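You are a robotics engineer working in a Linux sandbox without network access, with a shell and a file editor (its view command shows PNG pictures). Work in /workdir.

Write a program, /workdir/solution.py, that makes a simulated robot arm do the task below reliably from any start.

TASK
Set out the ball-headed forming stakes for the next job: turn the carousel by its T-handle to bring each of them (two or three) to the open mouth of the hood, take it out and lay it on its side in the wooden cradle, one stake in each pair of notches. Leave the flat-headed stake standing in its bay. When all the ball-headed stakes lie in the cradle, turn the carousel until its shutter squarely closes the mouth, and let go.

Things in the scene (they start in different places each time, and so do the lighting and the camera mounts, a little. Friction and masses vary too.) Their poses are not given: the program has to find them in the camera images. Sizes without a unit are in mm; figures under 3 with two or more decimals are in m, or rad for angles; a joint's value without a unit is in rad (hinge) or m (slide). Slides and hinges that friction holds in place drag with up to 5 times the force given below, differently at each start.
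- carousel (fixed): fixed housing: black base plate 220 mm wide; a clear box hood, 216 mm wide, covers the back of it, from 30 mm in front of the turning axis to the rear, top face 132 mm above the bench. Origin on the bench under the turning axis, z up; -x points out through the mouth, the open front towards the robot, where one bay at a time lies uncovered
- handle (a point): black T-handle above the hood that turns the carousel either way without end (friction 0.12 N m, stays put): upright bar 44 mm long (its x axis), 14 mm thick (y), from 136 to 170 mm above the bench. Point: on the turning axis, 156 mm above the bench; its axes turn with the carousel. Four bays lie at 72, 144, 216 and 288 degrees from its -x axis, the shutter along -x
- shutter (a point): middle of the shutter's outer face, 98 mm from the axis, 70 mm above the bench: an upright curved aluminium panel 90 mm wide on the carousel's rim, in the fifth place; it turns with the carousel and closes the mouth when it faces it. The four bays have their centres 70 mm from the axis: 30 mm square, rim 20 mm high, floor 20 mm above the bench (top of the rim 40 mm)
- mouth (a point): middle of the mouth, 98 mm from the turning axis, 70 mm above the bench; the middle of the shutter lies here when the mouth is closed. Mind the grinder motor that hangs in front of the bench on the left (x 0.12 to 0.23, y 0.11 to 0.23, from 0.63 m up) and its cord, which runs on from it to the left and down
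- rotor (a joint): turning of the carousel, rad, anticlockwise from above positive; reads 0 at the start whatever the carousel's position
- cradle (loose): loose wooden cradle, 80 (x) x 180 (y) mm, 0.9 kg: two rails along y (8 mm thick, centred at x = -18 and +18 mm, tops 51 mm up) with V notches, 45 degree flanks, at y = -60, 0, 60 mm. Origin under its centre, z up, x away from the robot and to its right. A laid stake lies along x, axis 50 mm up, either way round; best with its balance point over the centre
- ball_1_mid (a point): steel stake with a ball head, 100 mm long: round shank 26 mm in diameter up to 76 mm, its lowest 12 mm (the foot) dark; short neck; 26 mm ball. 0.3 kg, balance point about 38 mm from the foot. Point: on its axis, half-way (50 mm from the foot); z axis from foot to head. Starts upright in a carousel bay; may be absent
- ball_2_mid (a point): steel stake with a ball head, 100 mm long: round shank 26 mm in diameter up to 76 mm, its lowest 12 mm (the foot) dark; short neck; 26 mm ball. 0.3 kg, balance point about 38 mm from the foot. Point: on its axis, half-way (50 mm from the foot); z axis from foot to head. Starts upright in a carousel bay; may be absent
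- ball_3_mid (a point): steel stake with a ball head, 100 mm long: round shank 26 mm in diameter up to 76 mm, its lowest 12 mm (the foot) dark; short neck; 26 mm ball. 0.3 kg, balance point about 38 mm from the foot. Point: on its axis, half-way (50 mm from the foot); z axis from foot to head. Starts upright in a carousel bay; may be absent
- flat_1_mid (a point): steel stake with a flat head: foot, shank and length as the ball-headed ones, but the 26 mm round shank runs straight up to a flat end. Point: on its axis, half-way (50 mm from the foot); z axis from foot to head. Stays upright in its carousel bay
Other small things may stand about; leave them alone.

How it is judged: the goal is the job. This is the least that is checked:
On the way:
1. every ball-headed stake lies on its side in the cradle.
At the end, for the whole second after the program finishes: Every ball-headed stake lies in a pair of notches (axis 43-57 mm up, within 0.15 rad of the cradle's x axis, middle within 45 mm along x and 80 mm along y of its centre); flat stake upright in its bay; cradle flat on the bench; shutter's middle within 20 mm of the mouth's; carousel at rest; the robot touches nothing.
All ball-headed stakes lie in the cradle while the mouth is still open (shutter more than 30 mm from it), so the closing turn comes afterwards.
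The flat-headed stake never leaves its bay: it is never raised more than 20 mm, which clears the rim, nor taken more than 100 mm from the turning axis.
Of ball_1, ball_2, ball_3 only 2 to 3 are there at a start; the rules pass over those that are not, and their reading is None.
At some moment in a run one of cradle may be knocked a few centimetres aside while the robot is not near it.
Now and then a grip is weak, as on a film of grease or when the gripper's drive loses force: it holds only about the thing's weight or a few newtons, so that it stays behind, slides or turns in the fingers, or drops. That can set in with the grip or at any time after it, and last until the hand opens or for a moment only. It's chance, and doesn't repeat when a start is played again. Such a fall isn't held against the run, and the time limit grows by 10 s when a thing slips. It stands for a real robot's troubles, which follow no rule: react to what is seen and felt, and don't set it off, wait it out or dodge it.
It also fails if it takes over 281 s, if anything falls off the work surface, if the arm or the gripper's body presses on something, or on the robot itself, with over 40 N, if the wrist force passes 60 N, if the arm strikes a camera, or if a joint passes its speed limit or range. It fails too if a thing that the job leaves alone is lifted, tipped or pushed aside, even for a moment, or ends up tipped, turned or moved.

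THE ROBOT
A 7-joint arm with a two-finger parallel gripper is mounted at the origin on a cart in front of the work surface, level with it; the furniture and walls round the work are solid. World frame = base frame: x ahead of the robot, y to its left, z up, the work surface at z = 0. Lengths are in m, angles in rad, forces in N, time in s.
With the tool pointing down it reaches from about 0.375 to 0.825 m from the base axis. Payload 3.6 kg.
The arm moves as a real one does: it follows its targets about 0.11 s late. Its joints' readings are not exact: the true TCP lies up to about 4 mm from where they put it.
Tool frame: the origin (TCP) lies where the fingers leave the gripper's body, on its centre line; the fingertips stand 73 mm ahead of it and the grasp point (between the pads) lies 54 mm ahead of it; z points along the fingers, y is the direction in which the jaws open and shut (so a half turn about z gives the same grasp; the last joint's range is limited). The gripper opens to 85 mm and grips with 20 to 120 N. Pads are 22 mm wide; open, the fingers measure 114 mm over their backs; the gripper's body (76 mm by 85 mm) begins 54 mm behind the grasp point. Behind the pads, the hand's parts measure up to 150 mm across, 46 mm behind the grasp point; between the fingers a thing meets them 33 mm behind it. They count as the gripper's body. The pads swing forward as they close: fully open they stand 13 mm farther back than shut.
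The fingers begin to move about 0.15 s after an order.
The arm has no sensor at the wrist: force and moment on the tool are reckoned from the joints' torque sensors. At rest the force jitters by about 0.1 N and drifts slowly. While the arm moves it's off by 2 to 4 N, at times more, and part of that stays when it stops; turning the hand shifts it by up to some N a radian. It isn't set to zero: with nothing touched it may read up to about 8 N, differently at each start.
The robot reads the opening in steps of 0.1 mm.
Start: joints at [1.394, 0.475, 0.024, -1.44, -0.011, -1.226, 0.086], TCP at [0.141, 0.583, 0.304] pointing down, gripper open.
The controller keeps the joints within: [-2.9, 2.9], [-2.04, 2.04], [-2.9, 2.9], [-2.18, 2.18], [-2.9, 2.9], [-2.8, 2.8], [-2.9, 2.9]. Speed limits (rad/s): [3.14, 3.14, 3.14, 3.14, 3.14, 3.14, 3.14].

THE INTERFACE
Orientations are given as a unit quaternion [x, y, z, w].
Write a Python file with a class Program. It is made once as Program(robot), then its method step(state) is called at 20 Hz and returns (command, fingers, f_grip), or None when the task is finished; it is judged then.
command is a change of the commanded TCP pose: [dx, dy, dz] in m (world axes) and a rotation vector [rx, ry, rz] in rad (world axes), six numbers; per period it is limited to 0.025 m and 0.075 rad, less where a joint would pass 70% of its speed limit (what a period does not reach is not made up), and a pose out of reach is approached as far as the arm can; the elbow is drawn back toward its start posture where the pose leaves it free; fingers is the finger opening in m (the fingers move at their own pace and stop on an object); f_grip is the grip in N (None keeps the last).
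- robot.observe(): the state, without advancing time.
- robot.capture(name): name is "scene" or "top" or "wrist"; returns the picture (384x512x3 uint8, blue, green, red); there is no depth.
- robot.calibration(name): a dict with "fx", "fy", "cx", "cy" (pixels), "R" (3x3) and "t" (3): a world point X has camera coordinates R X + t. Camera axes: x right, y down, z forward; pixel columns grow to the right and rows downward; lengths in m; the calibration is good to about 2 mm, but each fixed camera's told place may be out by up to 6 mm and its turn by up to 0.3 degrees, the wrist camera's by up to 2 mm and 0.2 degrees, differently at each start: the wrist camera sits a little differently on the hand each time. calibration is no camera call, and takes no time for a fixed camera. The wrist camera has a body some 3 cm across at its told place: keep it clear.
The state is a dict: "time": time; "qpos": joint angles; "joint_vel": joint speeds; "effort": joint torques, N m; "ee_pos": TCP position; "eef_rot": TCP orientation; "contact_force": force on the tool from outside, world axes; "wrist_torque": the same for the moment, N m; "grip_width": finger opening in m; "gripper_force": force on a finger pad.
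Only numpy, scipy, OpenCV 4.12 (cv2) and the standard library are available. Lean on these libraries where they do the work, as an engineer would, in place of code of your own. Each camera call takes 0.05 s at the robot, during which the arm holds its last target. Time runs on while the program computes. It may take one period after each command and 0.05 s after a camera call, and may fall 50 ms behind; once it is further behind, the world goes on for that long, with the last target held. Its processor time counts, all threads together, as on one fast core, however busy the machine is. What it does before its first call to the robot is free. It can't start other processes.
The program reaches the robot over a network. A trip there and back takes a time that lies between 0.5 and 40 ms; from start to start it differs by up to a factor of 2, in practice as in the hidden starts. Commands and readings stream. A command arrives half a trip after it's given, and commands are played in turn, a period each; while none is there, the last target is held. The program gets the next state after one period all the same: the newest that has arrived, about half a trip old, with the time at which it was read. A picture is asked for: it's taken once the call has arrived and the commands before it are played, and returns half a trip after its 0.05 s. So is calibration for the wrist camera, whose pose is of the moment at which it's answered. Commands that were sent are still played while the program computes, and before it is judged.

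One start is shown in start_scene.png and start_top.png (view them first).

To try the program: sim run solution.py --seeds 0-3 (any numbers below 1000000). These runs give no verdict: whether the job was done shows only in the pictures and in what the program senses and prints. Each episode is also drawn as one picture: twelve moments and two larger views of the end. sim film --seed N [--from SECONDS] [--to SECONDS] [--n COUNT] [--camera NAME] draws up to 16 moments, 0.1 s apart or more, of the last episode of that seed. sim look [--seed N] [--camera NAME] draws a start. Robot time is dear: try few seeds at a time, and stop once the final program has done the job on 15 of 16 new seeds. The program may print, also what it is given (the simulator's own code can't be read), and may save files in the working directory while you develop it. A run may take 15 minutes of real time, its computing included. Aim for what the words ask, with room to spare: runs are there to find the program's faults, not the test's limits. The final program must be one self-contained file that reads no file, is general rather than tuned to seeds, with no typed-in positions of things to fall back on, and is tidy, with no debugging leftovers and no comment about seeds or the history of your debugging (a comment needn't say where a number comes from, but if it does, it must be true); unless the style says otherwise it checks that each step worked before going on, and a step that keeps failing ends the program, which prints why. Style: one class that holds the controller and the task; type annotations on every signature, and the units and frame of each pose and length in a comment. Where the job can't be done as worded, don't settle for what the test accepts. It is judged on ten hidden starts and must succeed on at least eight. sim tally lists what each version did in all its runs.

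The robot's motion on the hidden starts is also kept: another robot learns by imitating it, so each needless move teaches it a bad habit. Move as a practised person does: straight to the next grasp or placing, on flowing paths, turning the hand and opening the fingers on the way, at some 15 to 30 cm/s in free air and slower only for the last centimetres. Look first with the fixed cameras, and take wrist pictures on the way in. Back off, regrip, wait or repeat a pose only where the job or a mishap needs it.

```bash
cd /workdir; ls -la; sim --help; python3 -c "import sys,cv2,scipy,numpy;print(sys.version,cv2.__version__,scipy.__version__,numpy.__version__)"; nproc; pip list 2>/dev/null
```

View /workdir/start_scene.png

View /workdir/start_top.png

```text
total 632
drwxr-xr-x  3 agent agent   4096 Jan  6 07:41 .
drwxr-xr-x 23 root  root    4096 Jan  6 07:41 ..
drwxr-xr-x  2 agent agent   4096 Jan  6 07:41 pics
-rw-r--r--  1 agent agent 317535 Jan  1  1970 start_scene.png
-rw-r--r--  1 agent agent 311653 Jan  1  1970 start_top.png
usage: sim [-h] {run,look,film,tally} ...

positional arguments:
  {run,look,film,tally}

options:
  -h, --help            show this help message and exit
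3.13.15 (main, Aug  5 2026, 12:25:43) [GCC 15.3.0] 4.12.0 1.16.1 2.3.5
4
```

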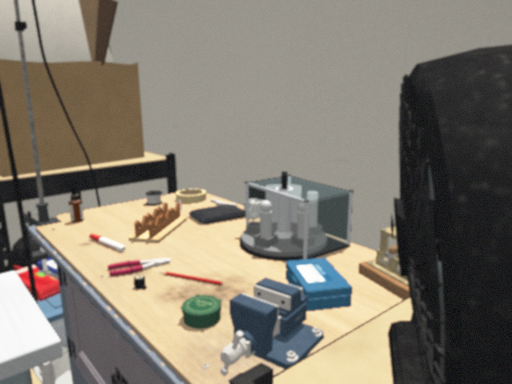

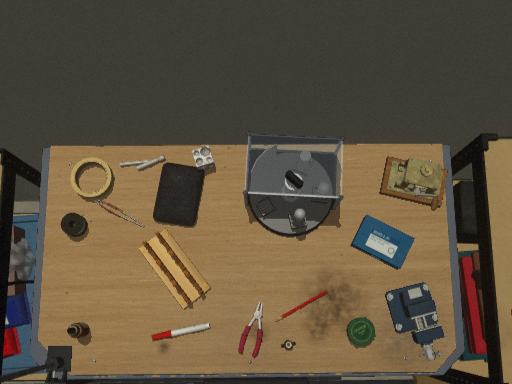

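```bash
cd /workdir; for c in run look film tally; do sim $c --help; done; ls pics; sim look --seed 1; sim look --seed 1 --camera wrist; ls pics
```

```text
usage: sim run [-h] [--seeds SEEDS] [--film] program

positional arguments:
  program

options:
  -h, --help     show this help message and exit
  --seeds SEEDS
  --film
usage: sim look [-h] [--seed SEED] [--camera CAMERA]

options:
  -h, --help       show this help message and exit
  --seed SEED
  --camera CAMERA
usage: sim film [-h] [--seed SEED] [--from START] [--to STOP] [--n N]
                [--camera CAMERA]

options:
  -h, --help       show this help message and exit
  --seed SEED
  --from START
  --to STOP
  --n N
  --camera CAMERA
usage: sim tally [-h] [program]

positional arguments:
  program

options:
  -h, --help  show this help message and exit
picture: /workdir/pics/look_1.png
picture: /workdir/pics/look_2.png
look_1.png
look_2.png
```

View /workdir/pics/look_1.png

View /workdir/pics/look_2.png

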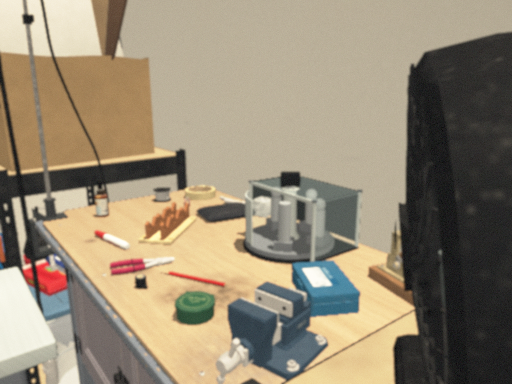

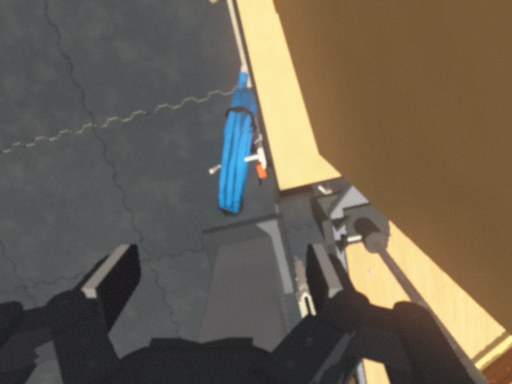

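```bash
cd /workdir; mkdir -p dev data; cat > dev/probe.py <<'E'
import numpy as np, cv2, pickle, os, time
class Program:
    def __init__(s, robot):
        s.r=robot; s.n=0
    def step(s, st):
        d={'st':st}
        for c in ['scene','top','wrist']:
            d[c]=(s.r.capture(c), s.r.calibration(c))
        print(st); 
        for c in ['scene','top','wrist']: print(c,d[c][1])
        k=len(os.listdir('/workdir/data'))
        pickle.dump(d,open(f'/workdir/data/probe_{k}_{os.getpid()}.pkl','wb'))
        print(os.getcwd())
        return None
E
time sim run dev/probe.py --seeds 0; ls data pics
```

```text
seed 0: ran (1.45 s)
  peaks (forces smoothed over 0.04 s; joint_speed as a share of its limit): {'wrist_N': 0.01, 'joint_speed': 0.0}
  printed:
    {'time': 0.0, 'qpos': array([ 1.39218828,  0.47553981,  0.02647318, -1.44041095, -0.00814275,
           -1.22418235,  0.08434236]), 'joint_vel': array([-1.12677333e-03, -1.06258158e-03, -1.20629178e-03,  4.76022568e-04,
            4.81771105e-04,  1.73825085e-03,  7.02472548e-05]), 'effort': array([  0.866171  , -50.24802109,  -1.73016921,  19.17982721,
            -0.75134313,  -0.55577385,  -0.131176  ]), 'ee_pos': array([0.14013027, 0.58387396, 0.3034888 ]), 'eef_rot': array([ 0.78551126,  0.61884282, -0.00092678, -0.00218286]), 'contact_force': array([ 2.07612105,  2.03763144, -3.28847002]), 'wrist_torque': array([ 0.26572061, -0.49524238, -0.14007971]), 'gripper_force': 0.0, 'grip_width': 0.085358}
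    scene {'fx': 421.7582277478942, 'fy': 421.7582277478942, 'cx': 253.96553045966394, 'cy': 191.9450430031737, 'R': array([[ 0.79705146, -0.60310078, -0.03127969],
           [-0.17452184, -0.18044216, -0.9679787 ],
           [ 0.57814453,  0.77698782, -0.24907594]]), 't': array([-0.49044101,  0.21203948,  0.67120921])}
    top {'fx': 592.7012709553887, 'fy': 592.7012709553887, 'cx': 262.5362814788574, 'cy': 201.29506249071073, 'R': array([[ 0.0025878 , -0.99999392,  0.00233799],
           [-0.98309567, -0.00297209, -0.18306847],
           [ 0.1830743 , -0.00182472, -0.98309739]]), 't': array([0.0039398 , 0.63578164, 1.31272221])}
    wrist {'fx': 288.5556074658295, 'fy': 288.5556074658295, 'cx': 252.75461710090988, 'cy': 187.27261527175625, 'R': array([[ 0.97209987, -0.23452091, -0.00466684],
           [-0.22137542, -0.92382605,  0.31231132],
           [-0.07755488, -0.30256467, -0.94996835]]), 't': array([-0.0107713 ,  0.52955916,  0.56681531])}
    /workdir
1 run
data:
probe_0_925.pkl

pics:
look_1.png
look_2.png

real	0m4.518s
user	0m0.031s
sys	0m0.008s
```

```bash
cd /workdir; rm data/*; cat > dev/probe.py <<'E'
import numpy as np, cv2, pickle, os, time
class Program:
    def __init__(s, robot):
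        s.r=robot; s.n=0
    def step(s, st):
        d={'st':st}
        for c in ['scene','top','wrist']:
            d[c]=(s.r.capture(c), s.r.calibration(c))
        f=f'/workdir/data/probe_{time.time_ns()}.pkl'
        pickle.dump(d,open(f,'wb'))
        print(f)
        return None
E
cat > dev/rename.py <<'E'
import sys,re,os
seed=None
for l in sys.stdin:
    print(l,end='')
    m=re.match(r'seed (\d+)',l)
    if m: seed=m.group(1)
    m=re.search(r'(/workdir/data/([a-z]+)_\d{15,}\.pkl)',l)
    if m and os.path.exists(m.group(1)): os.rename(m.group(1),f'/workdir/data/{m.group(2)}{seed}.pkl')
E
time sim run dev/probe.py --seeds 0-11 | python3 dev/rename.py | tail -5; ls data pics
cat > dev/v1.py <<'E'
import pickle,cv2,numpy as np
from scipy.spatial.transform import Rotation as Ro
ims=[]
for s in range(12):
    d=pickle.load(open(f'data/probe{s}.pkl','rb'))
    ims.append(d['top'][0][110:384])
    for c in ['top','scene']:
        k=d[c][1]; print(s,c,np.round(-k['R'].T@k['t'],3),round(k['fx'],1),end=' ')
    k=d['wrist'][1];st=d['st'];R=Ro.from_quat(st['eef_rot']).as_matrix()
    print(np.round(R.T@(-k['R'].T@k['t']-st['ee_pos']),4), np.round(R.T@k['R'][2],3),np.round(R.T@k['R'][0],3))
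cv2.imwrite('pics/m.png',np.vstack([np.hstack(ims[i:i+3]) for i in range(0,12,3)]))
E
python3 dev/v1.py
```

View /workdir/pics/m.png

```text
seed 11: ran (1.46 s)
  peaks (forces smoothed over 0.04 s; joint_speed as a share of its limit): {'wrist_N': 0.01, 'joint_speed': 0.0}
  printed:
    /workdir/data/probe_1799221515445810083.pkl
12 run
data:
probe0.pkl
probe1.pkl
probe10.pkl
probe11.pkl
probe2.pkl
probe3.pkl
probe4.pkl
probe5.pkl
probe6.pkl
probe7.pkl
probe8.pkl
probe9.pkl

pics:
look_1.png
look_2.png
0 top [0.385 0.008 1.407] 592.7 0 scene [ 0.04  -0.779  0.357] 421.8 [ 0.0797  0.0129 -0.0695] [-0.313 -0.     0.95 ] [-0.  1.  0.]
1 top [ 0.384 -0.002  1.402] 592.7 1 scene [ 0.056 -0.761  0.36 ] 421.8 [ 0.0797  0.0129 -0.0695] [-0.314 -0.     0.95 ] [-0.001  1.     0.   ]
2 top [ 0.371 -0.01   1.431] 592.7 2 scene [ 0.035 -0.779  0.366] 421.8 [ 0.0797  0.013  -0.0695] [-0.314 -0.     0.95 ] [-0.001  1.     0.   ]
3 top [ 0.386 -0.01   1.426] 592.7 3 scene [ 0.045 -0.768  0.37 ] 421.8 [ 0.0797  0.0129 -0.0695] [-0.314 -0.     0.95 ] [-0.  1.  0.]
4 top [ 0.387 -0.004  1.399] 592.7 4 scene [ 0.051 -0.757  0.381] 421.8 [ 0.0797  0.013  -0.0695] [-0.314 -0.     0.95 ] [-0.001  1.     0.   ]
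5 top [ 0.361 -0.004  1.429] 592.7 5 scene [ 0.047 -0.751  0.358] 421.8 [ 0.0797  0.013  -0.0695] [-0.313 -0.     0.95 ] [-0.001  1.     0.   ]
6 top [ 0.369 -0.023  1.43 ] 592.7 6 scene [ 0.058 -0.751  0.382] 421.8 [ 0.0797  0.0129 -0.0695] [-0.314 -0.     0.95 ] [-0.  1.  0.]
7 top [0.386 0.006 1.399] 592.7 7 scene [ 0.026 -0.772  0.354] 421.8 [ 0.0797  0.0129 -0.0695] [-0.313 -0.     0.95 ] [-0.  1.  0.]
8 top [0.36  0.002 1.421] 592.7 8 scene [ 0.025 -0.76   0.377] 421.8 [ 0.0797  0.0129 -0.0695] [-0.314 -0.     0.95 ] [-0.  1.  0.]
9 top [ 0.359 -0.009  1.426] 592.7 9 scene [ 0.036 -0.747  0.358] 421.8 [ 0.0797  0.013  -0.0695] [-0.314 -0.     0.95 ] [-0.001  1.     0.   ]
10 top [ 0.374 -0.008  1.433] 592.7 10 scene [ 0.027 -0.758  0.356] 421.8 [ 0.0797  0.0129 -0.0695] [-0.313 -0.     0.95 ] [-0.001  1.     0.   ]
11 top [ 0.362 -0.006  1.4  ] 592.7 11 scene [ 0.027 -0.755  0.378] 421.8 [ 0.0797  0.0129 -0.0695] [-0.313 -0.     0.95 ] [-0.001  1.     0.   ]

real	0m14.810s
user	0m0.065s
sys	0m0.005s
```

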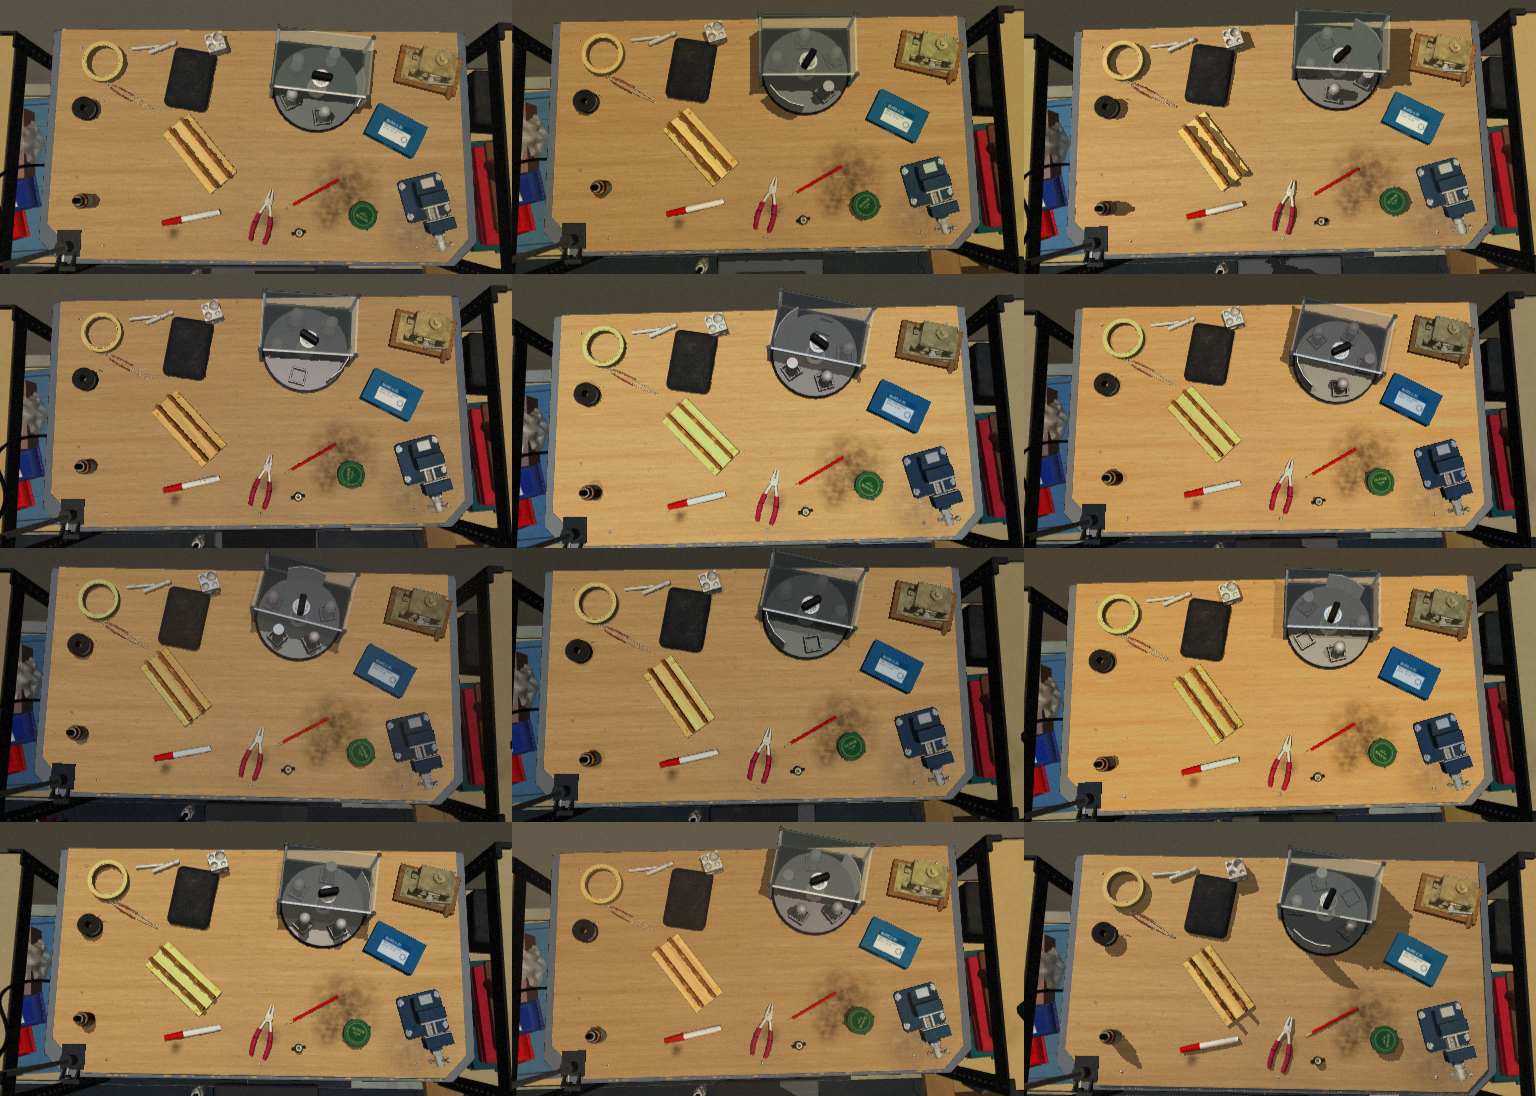

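```bash
cd /workdir; cat > dev/v2.py <<'E'
import pickle,cv2,numpy as np
def proj(k,X):
    X=np.atleast_2d(X)@k['R'].T+k['t']; return np.c_[k['fx']*X[:,0]/X[:,2]+k['cx'],k['fy']*X[:,1]/X[:,2]+k['cy']]
def ortho(im,k,c,z,half,res):
    n=int(2*half/res); u,v=np.meshgrid(np.arange(n),np.arange(n))
    X=np.c_[c[0]+half-v.ravel()*res,c[1]+half-u.ravel()*res,np.full(n*n,z)]
    p=proj(k,X).astype(np.float32).reshape(n,n,2)
    return cv2.remap(im,p,None,cv2.INTER_CUBIC)
if __name__=='__main__':
    a=[];b=[];c=[]
    for s in range(12):
        d=pickle.load(open(f'data/probe{s}.pkl','rb'))
        a.append(ortho(*d['top'],(0.68,-0.07),0.1,0.16,0.0008))
        c.append(ortho(*d['top'],(0.49,0.21),0.03,0.16,0.0008))
        p=proj(d['scene'][1],[0.68,-0.07,0.07])[0].astype(int)
        b.append(cv2.resize(d['scene'][0][p[1]-55:p[1]+55,p[0]-70:p[0]+70],None,fx=3.3,fy=3.3,interpolation=cv2.INTER_CUBIC))
    for n,i in zip('abc',(a,b,c)):
        cv2.imwrite(f'pics/m{n}.png',np.vstack([np.hstack(i[j:j+4]) for j in range(0,12,4)]))
E
python3 dev/v2.py
```

View /workdir/pics/ma.png

View /workdir/pics/mb.png

View /workdir/pics/mc.png

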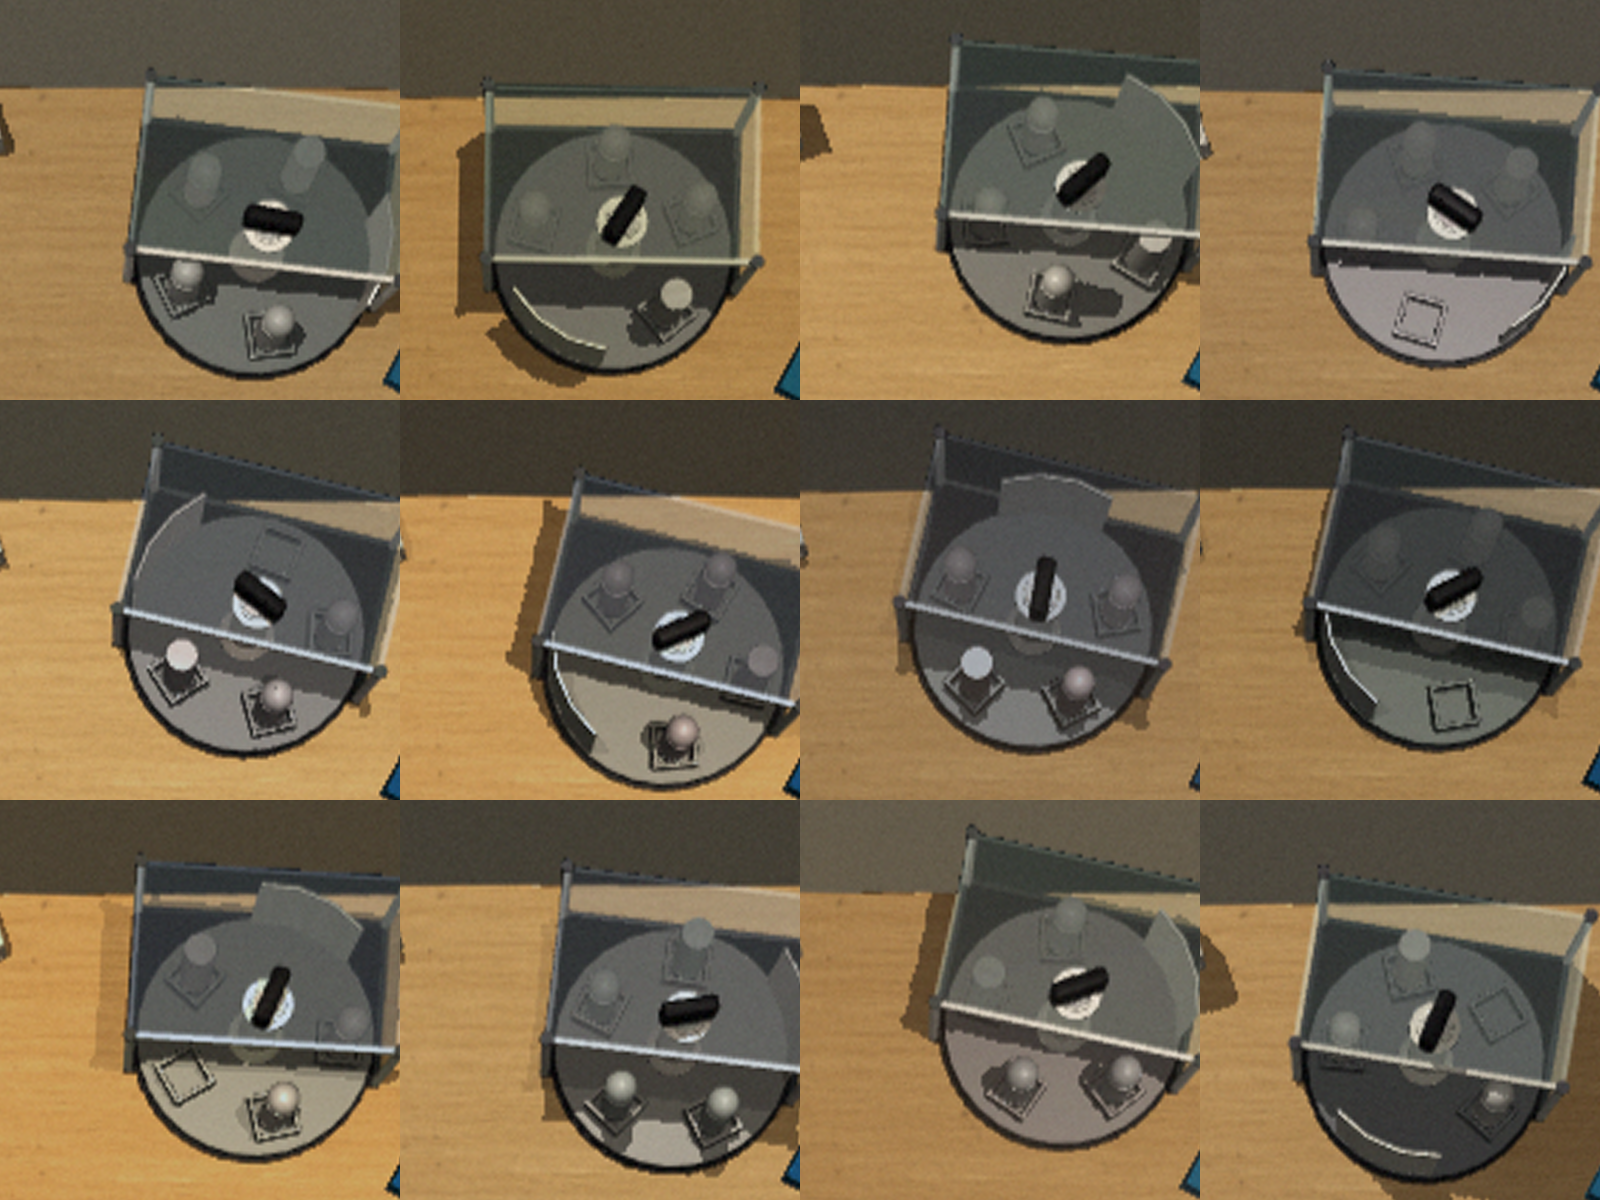

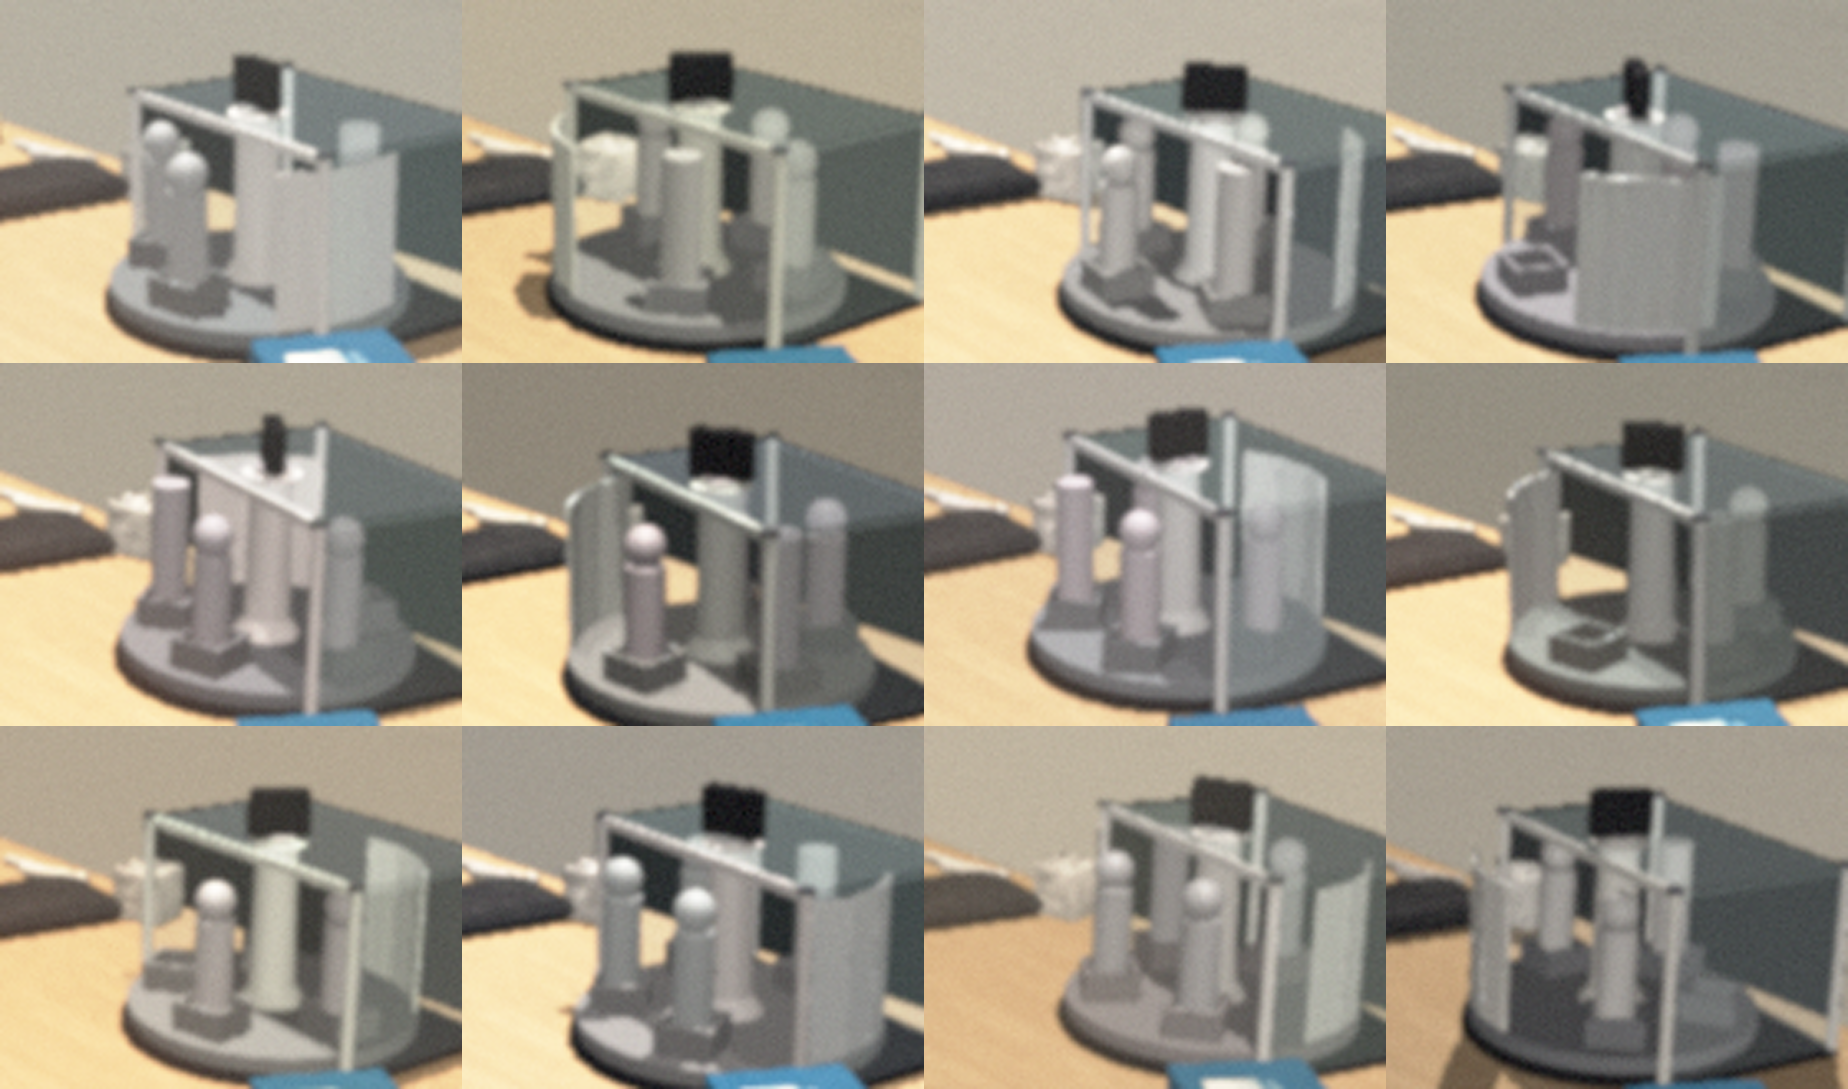

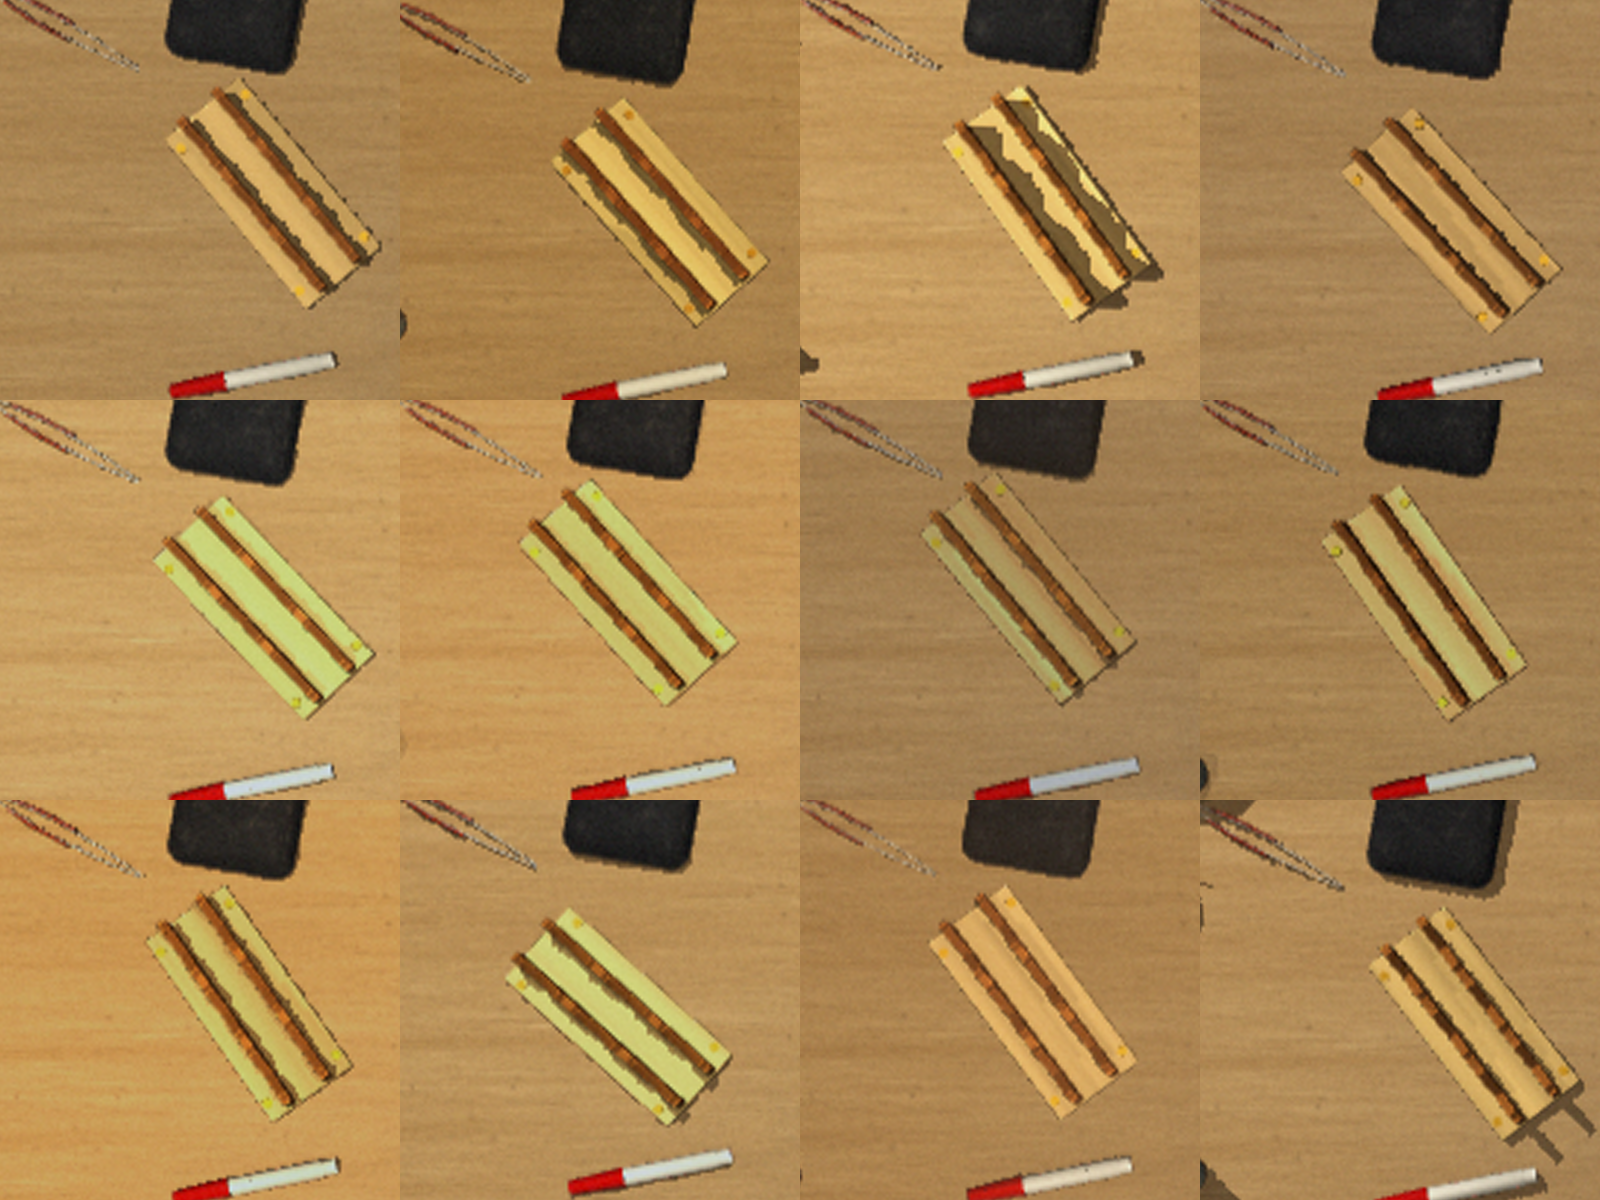

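```bash
cd /workdir; sim film --seed 0 --n 2; sim look --seed 0 --camera foo; sim film --seed 0 --n 1 --camera foo; ls pics
```

```text
picture: /workdir/pics/part_0_0.png
look_1.png
look_2.png
m.png
ma.png
mb.png
mc.png
part_0_0.png
refused: cameras: scene, top, wrist
refused: cameras: scene, top, wrist
```

View /workdir/pics/part_0_0.png

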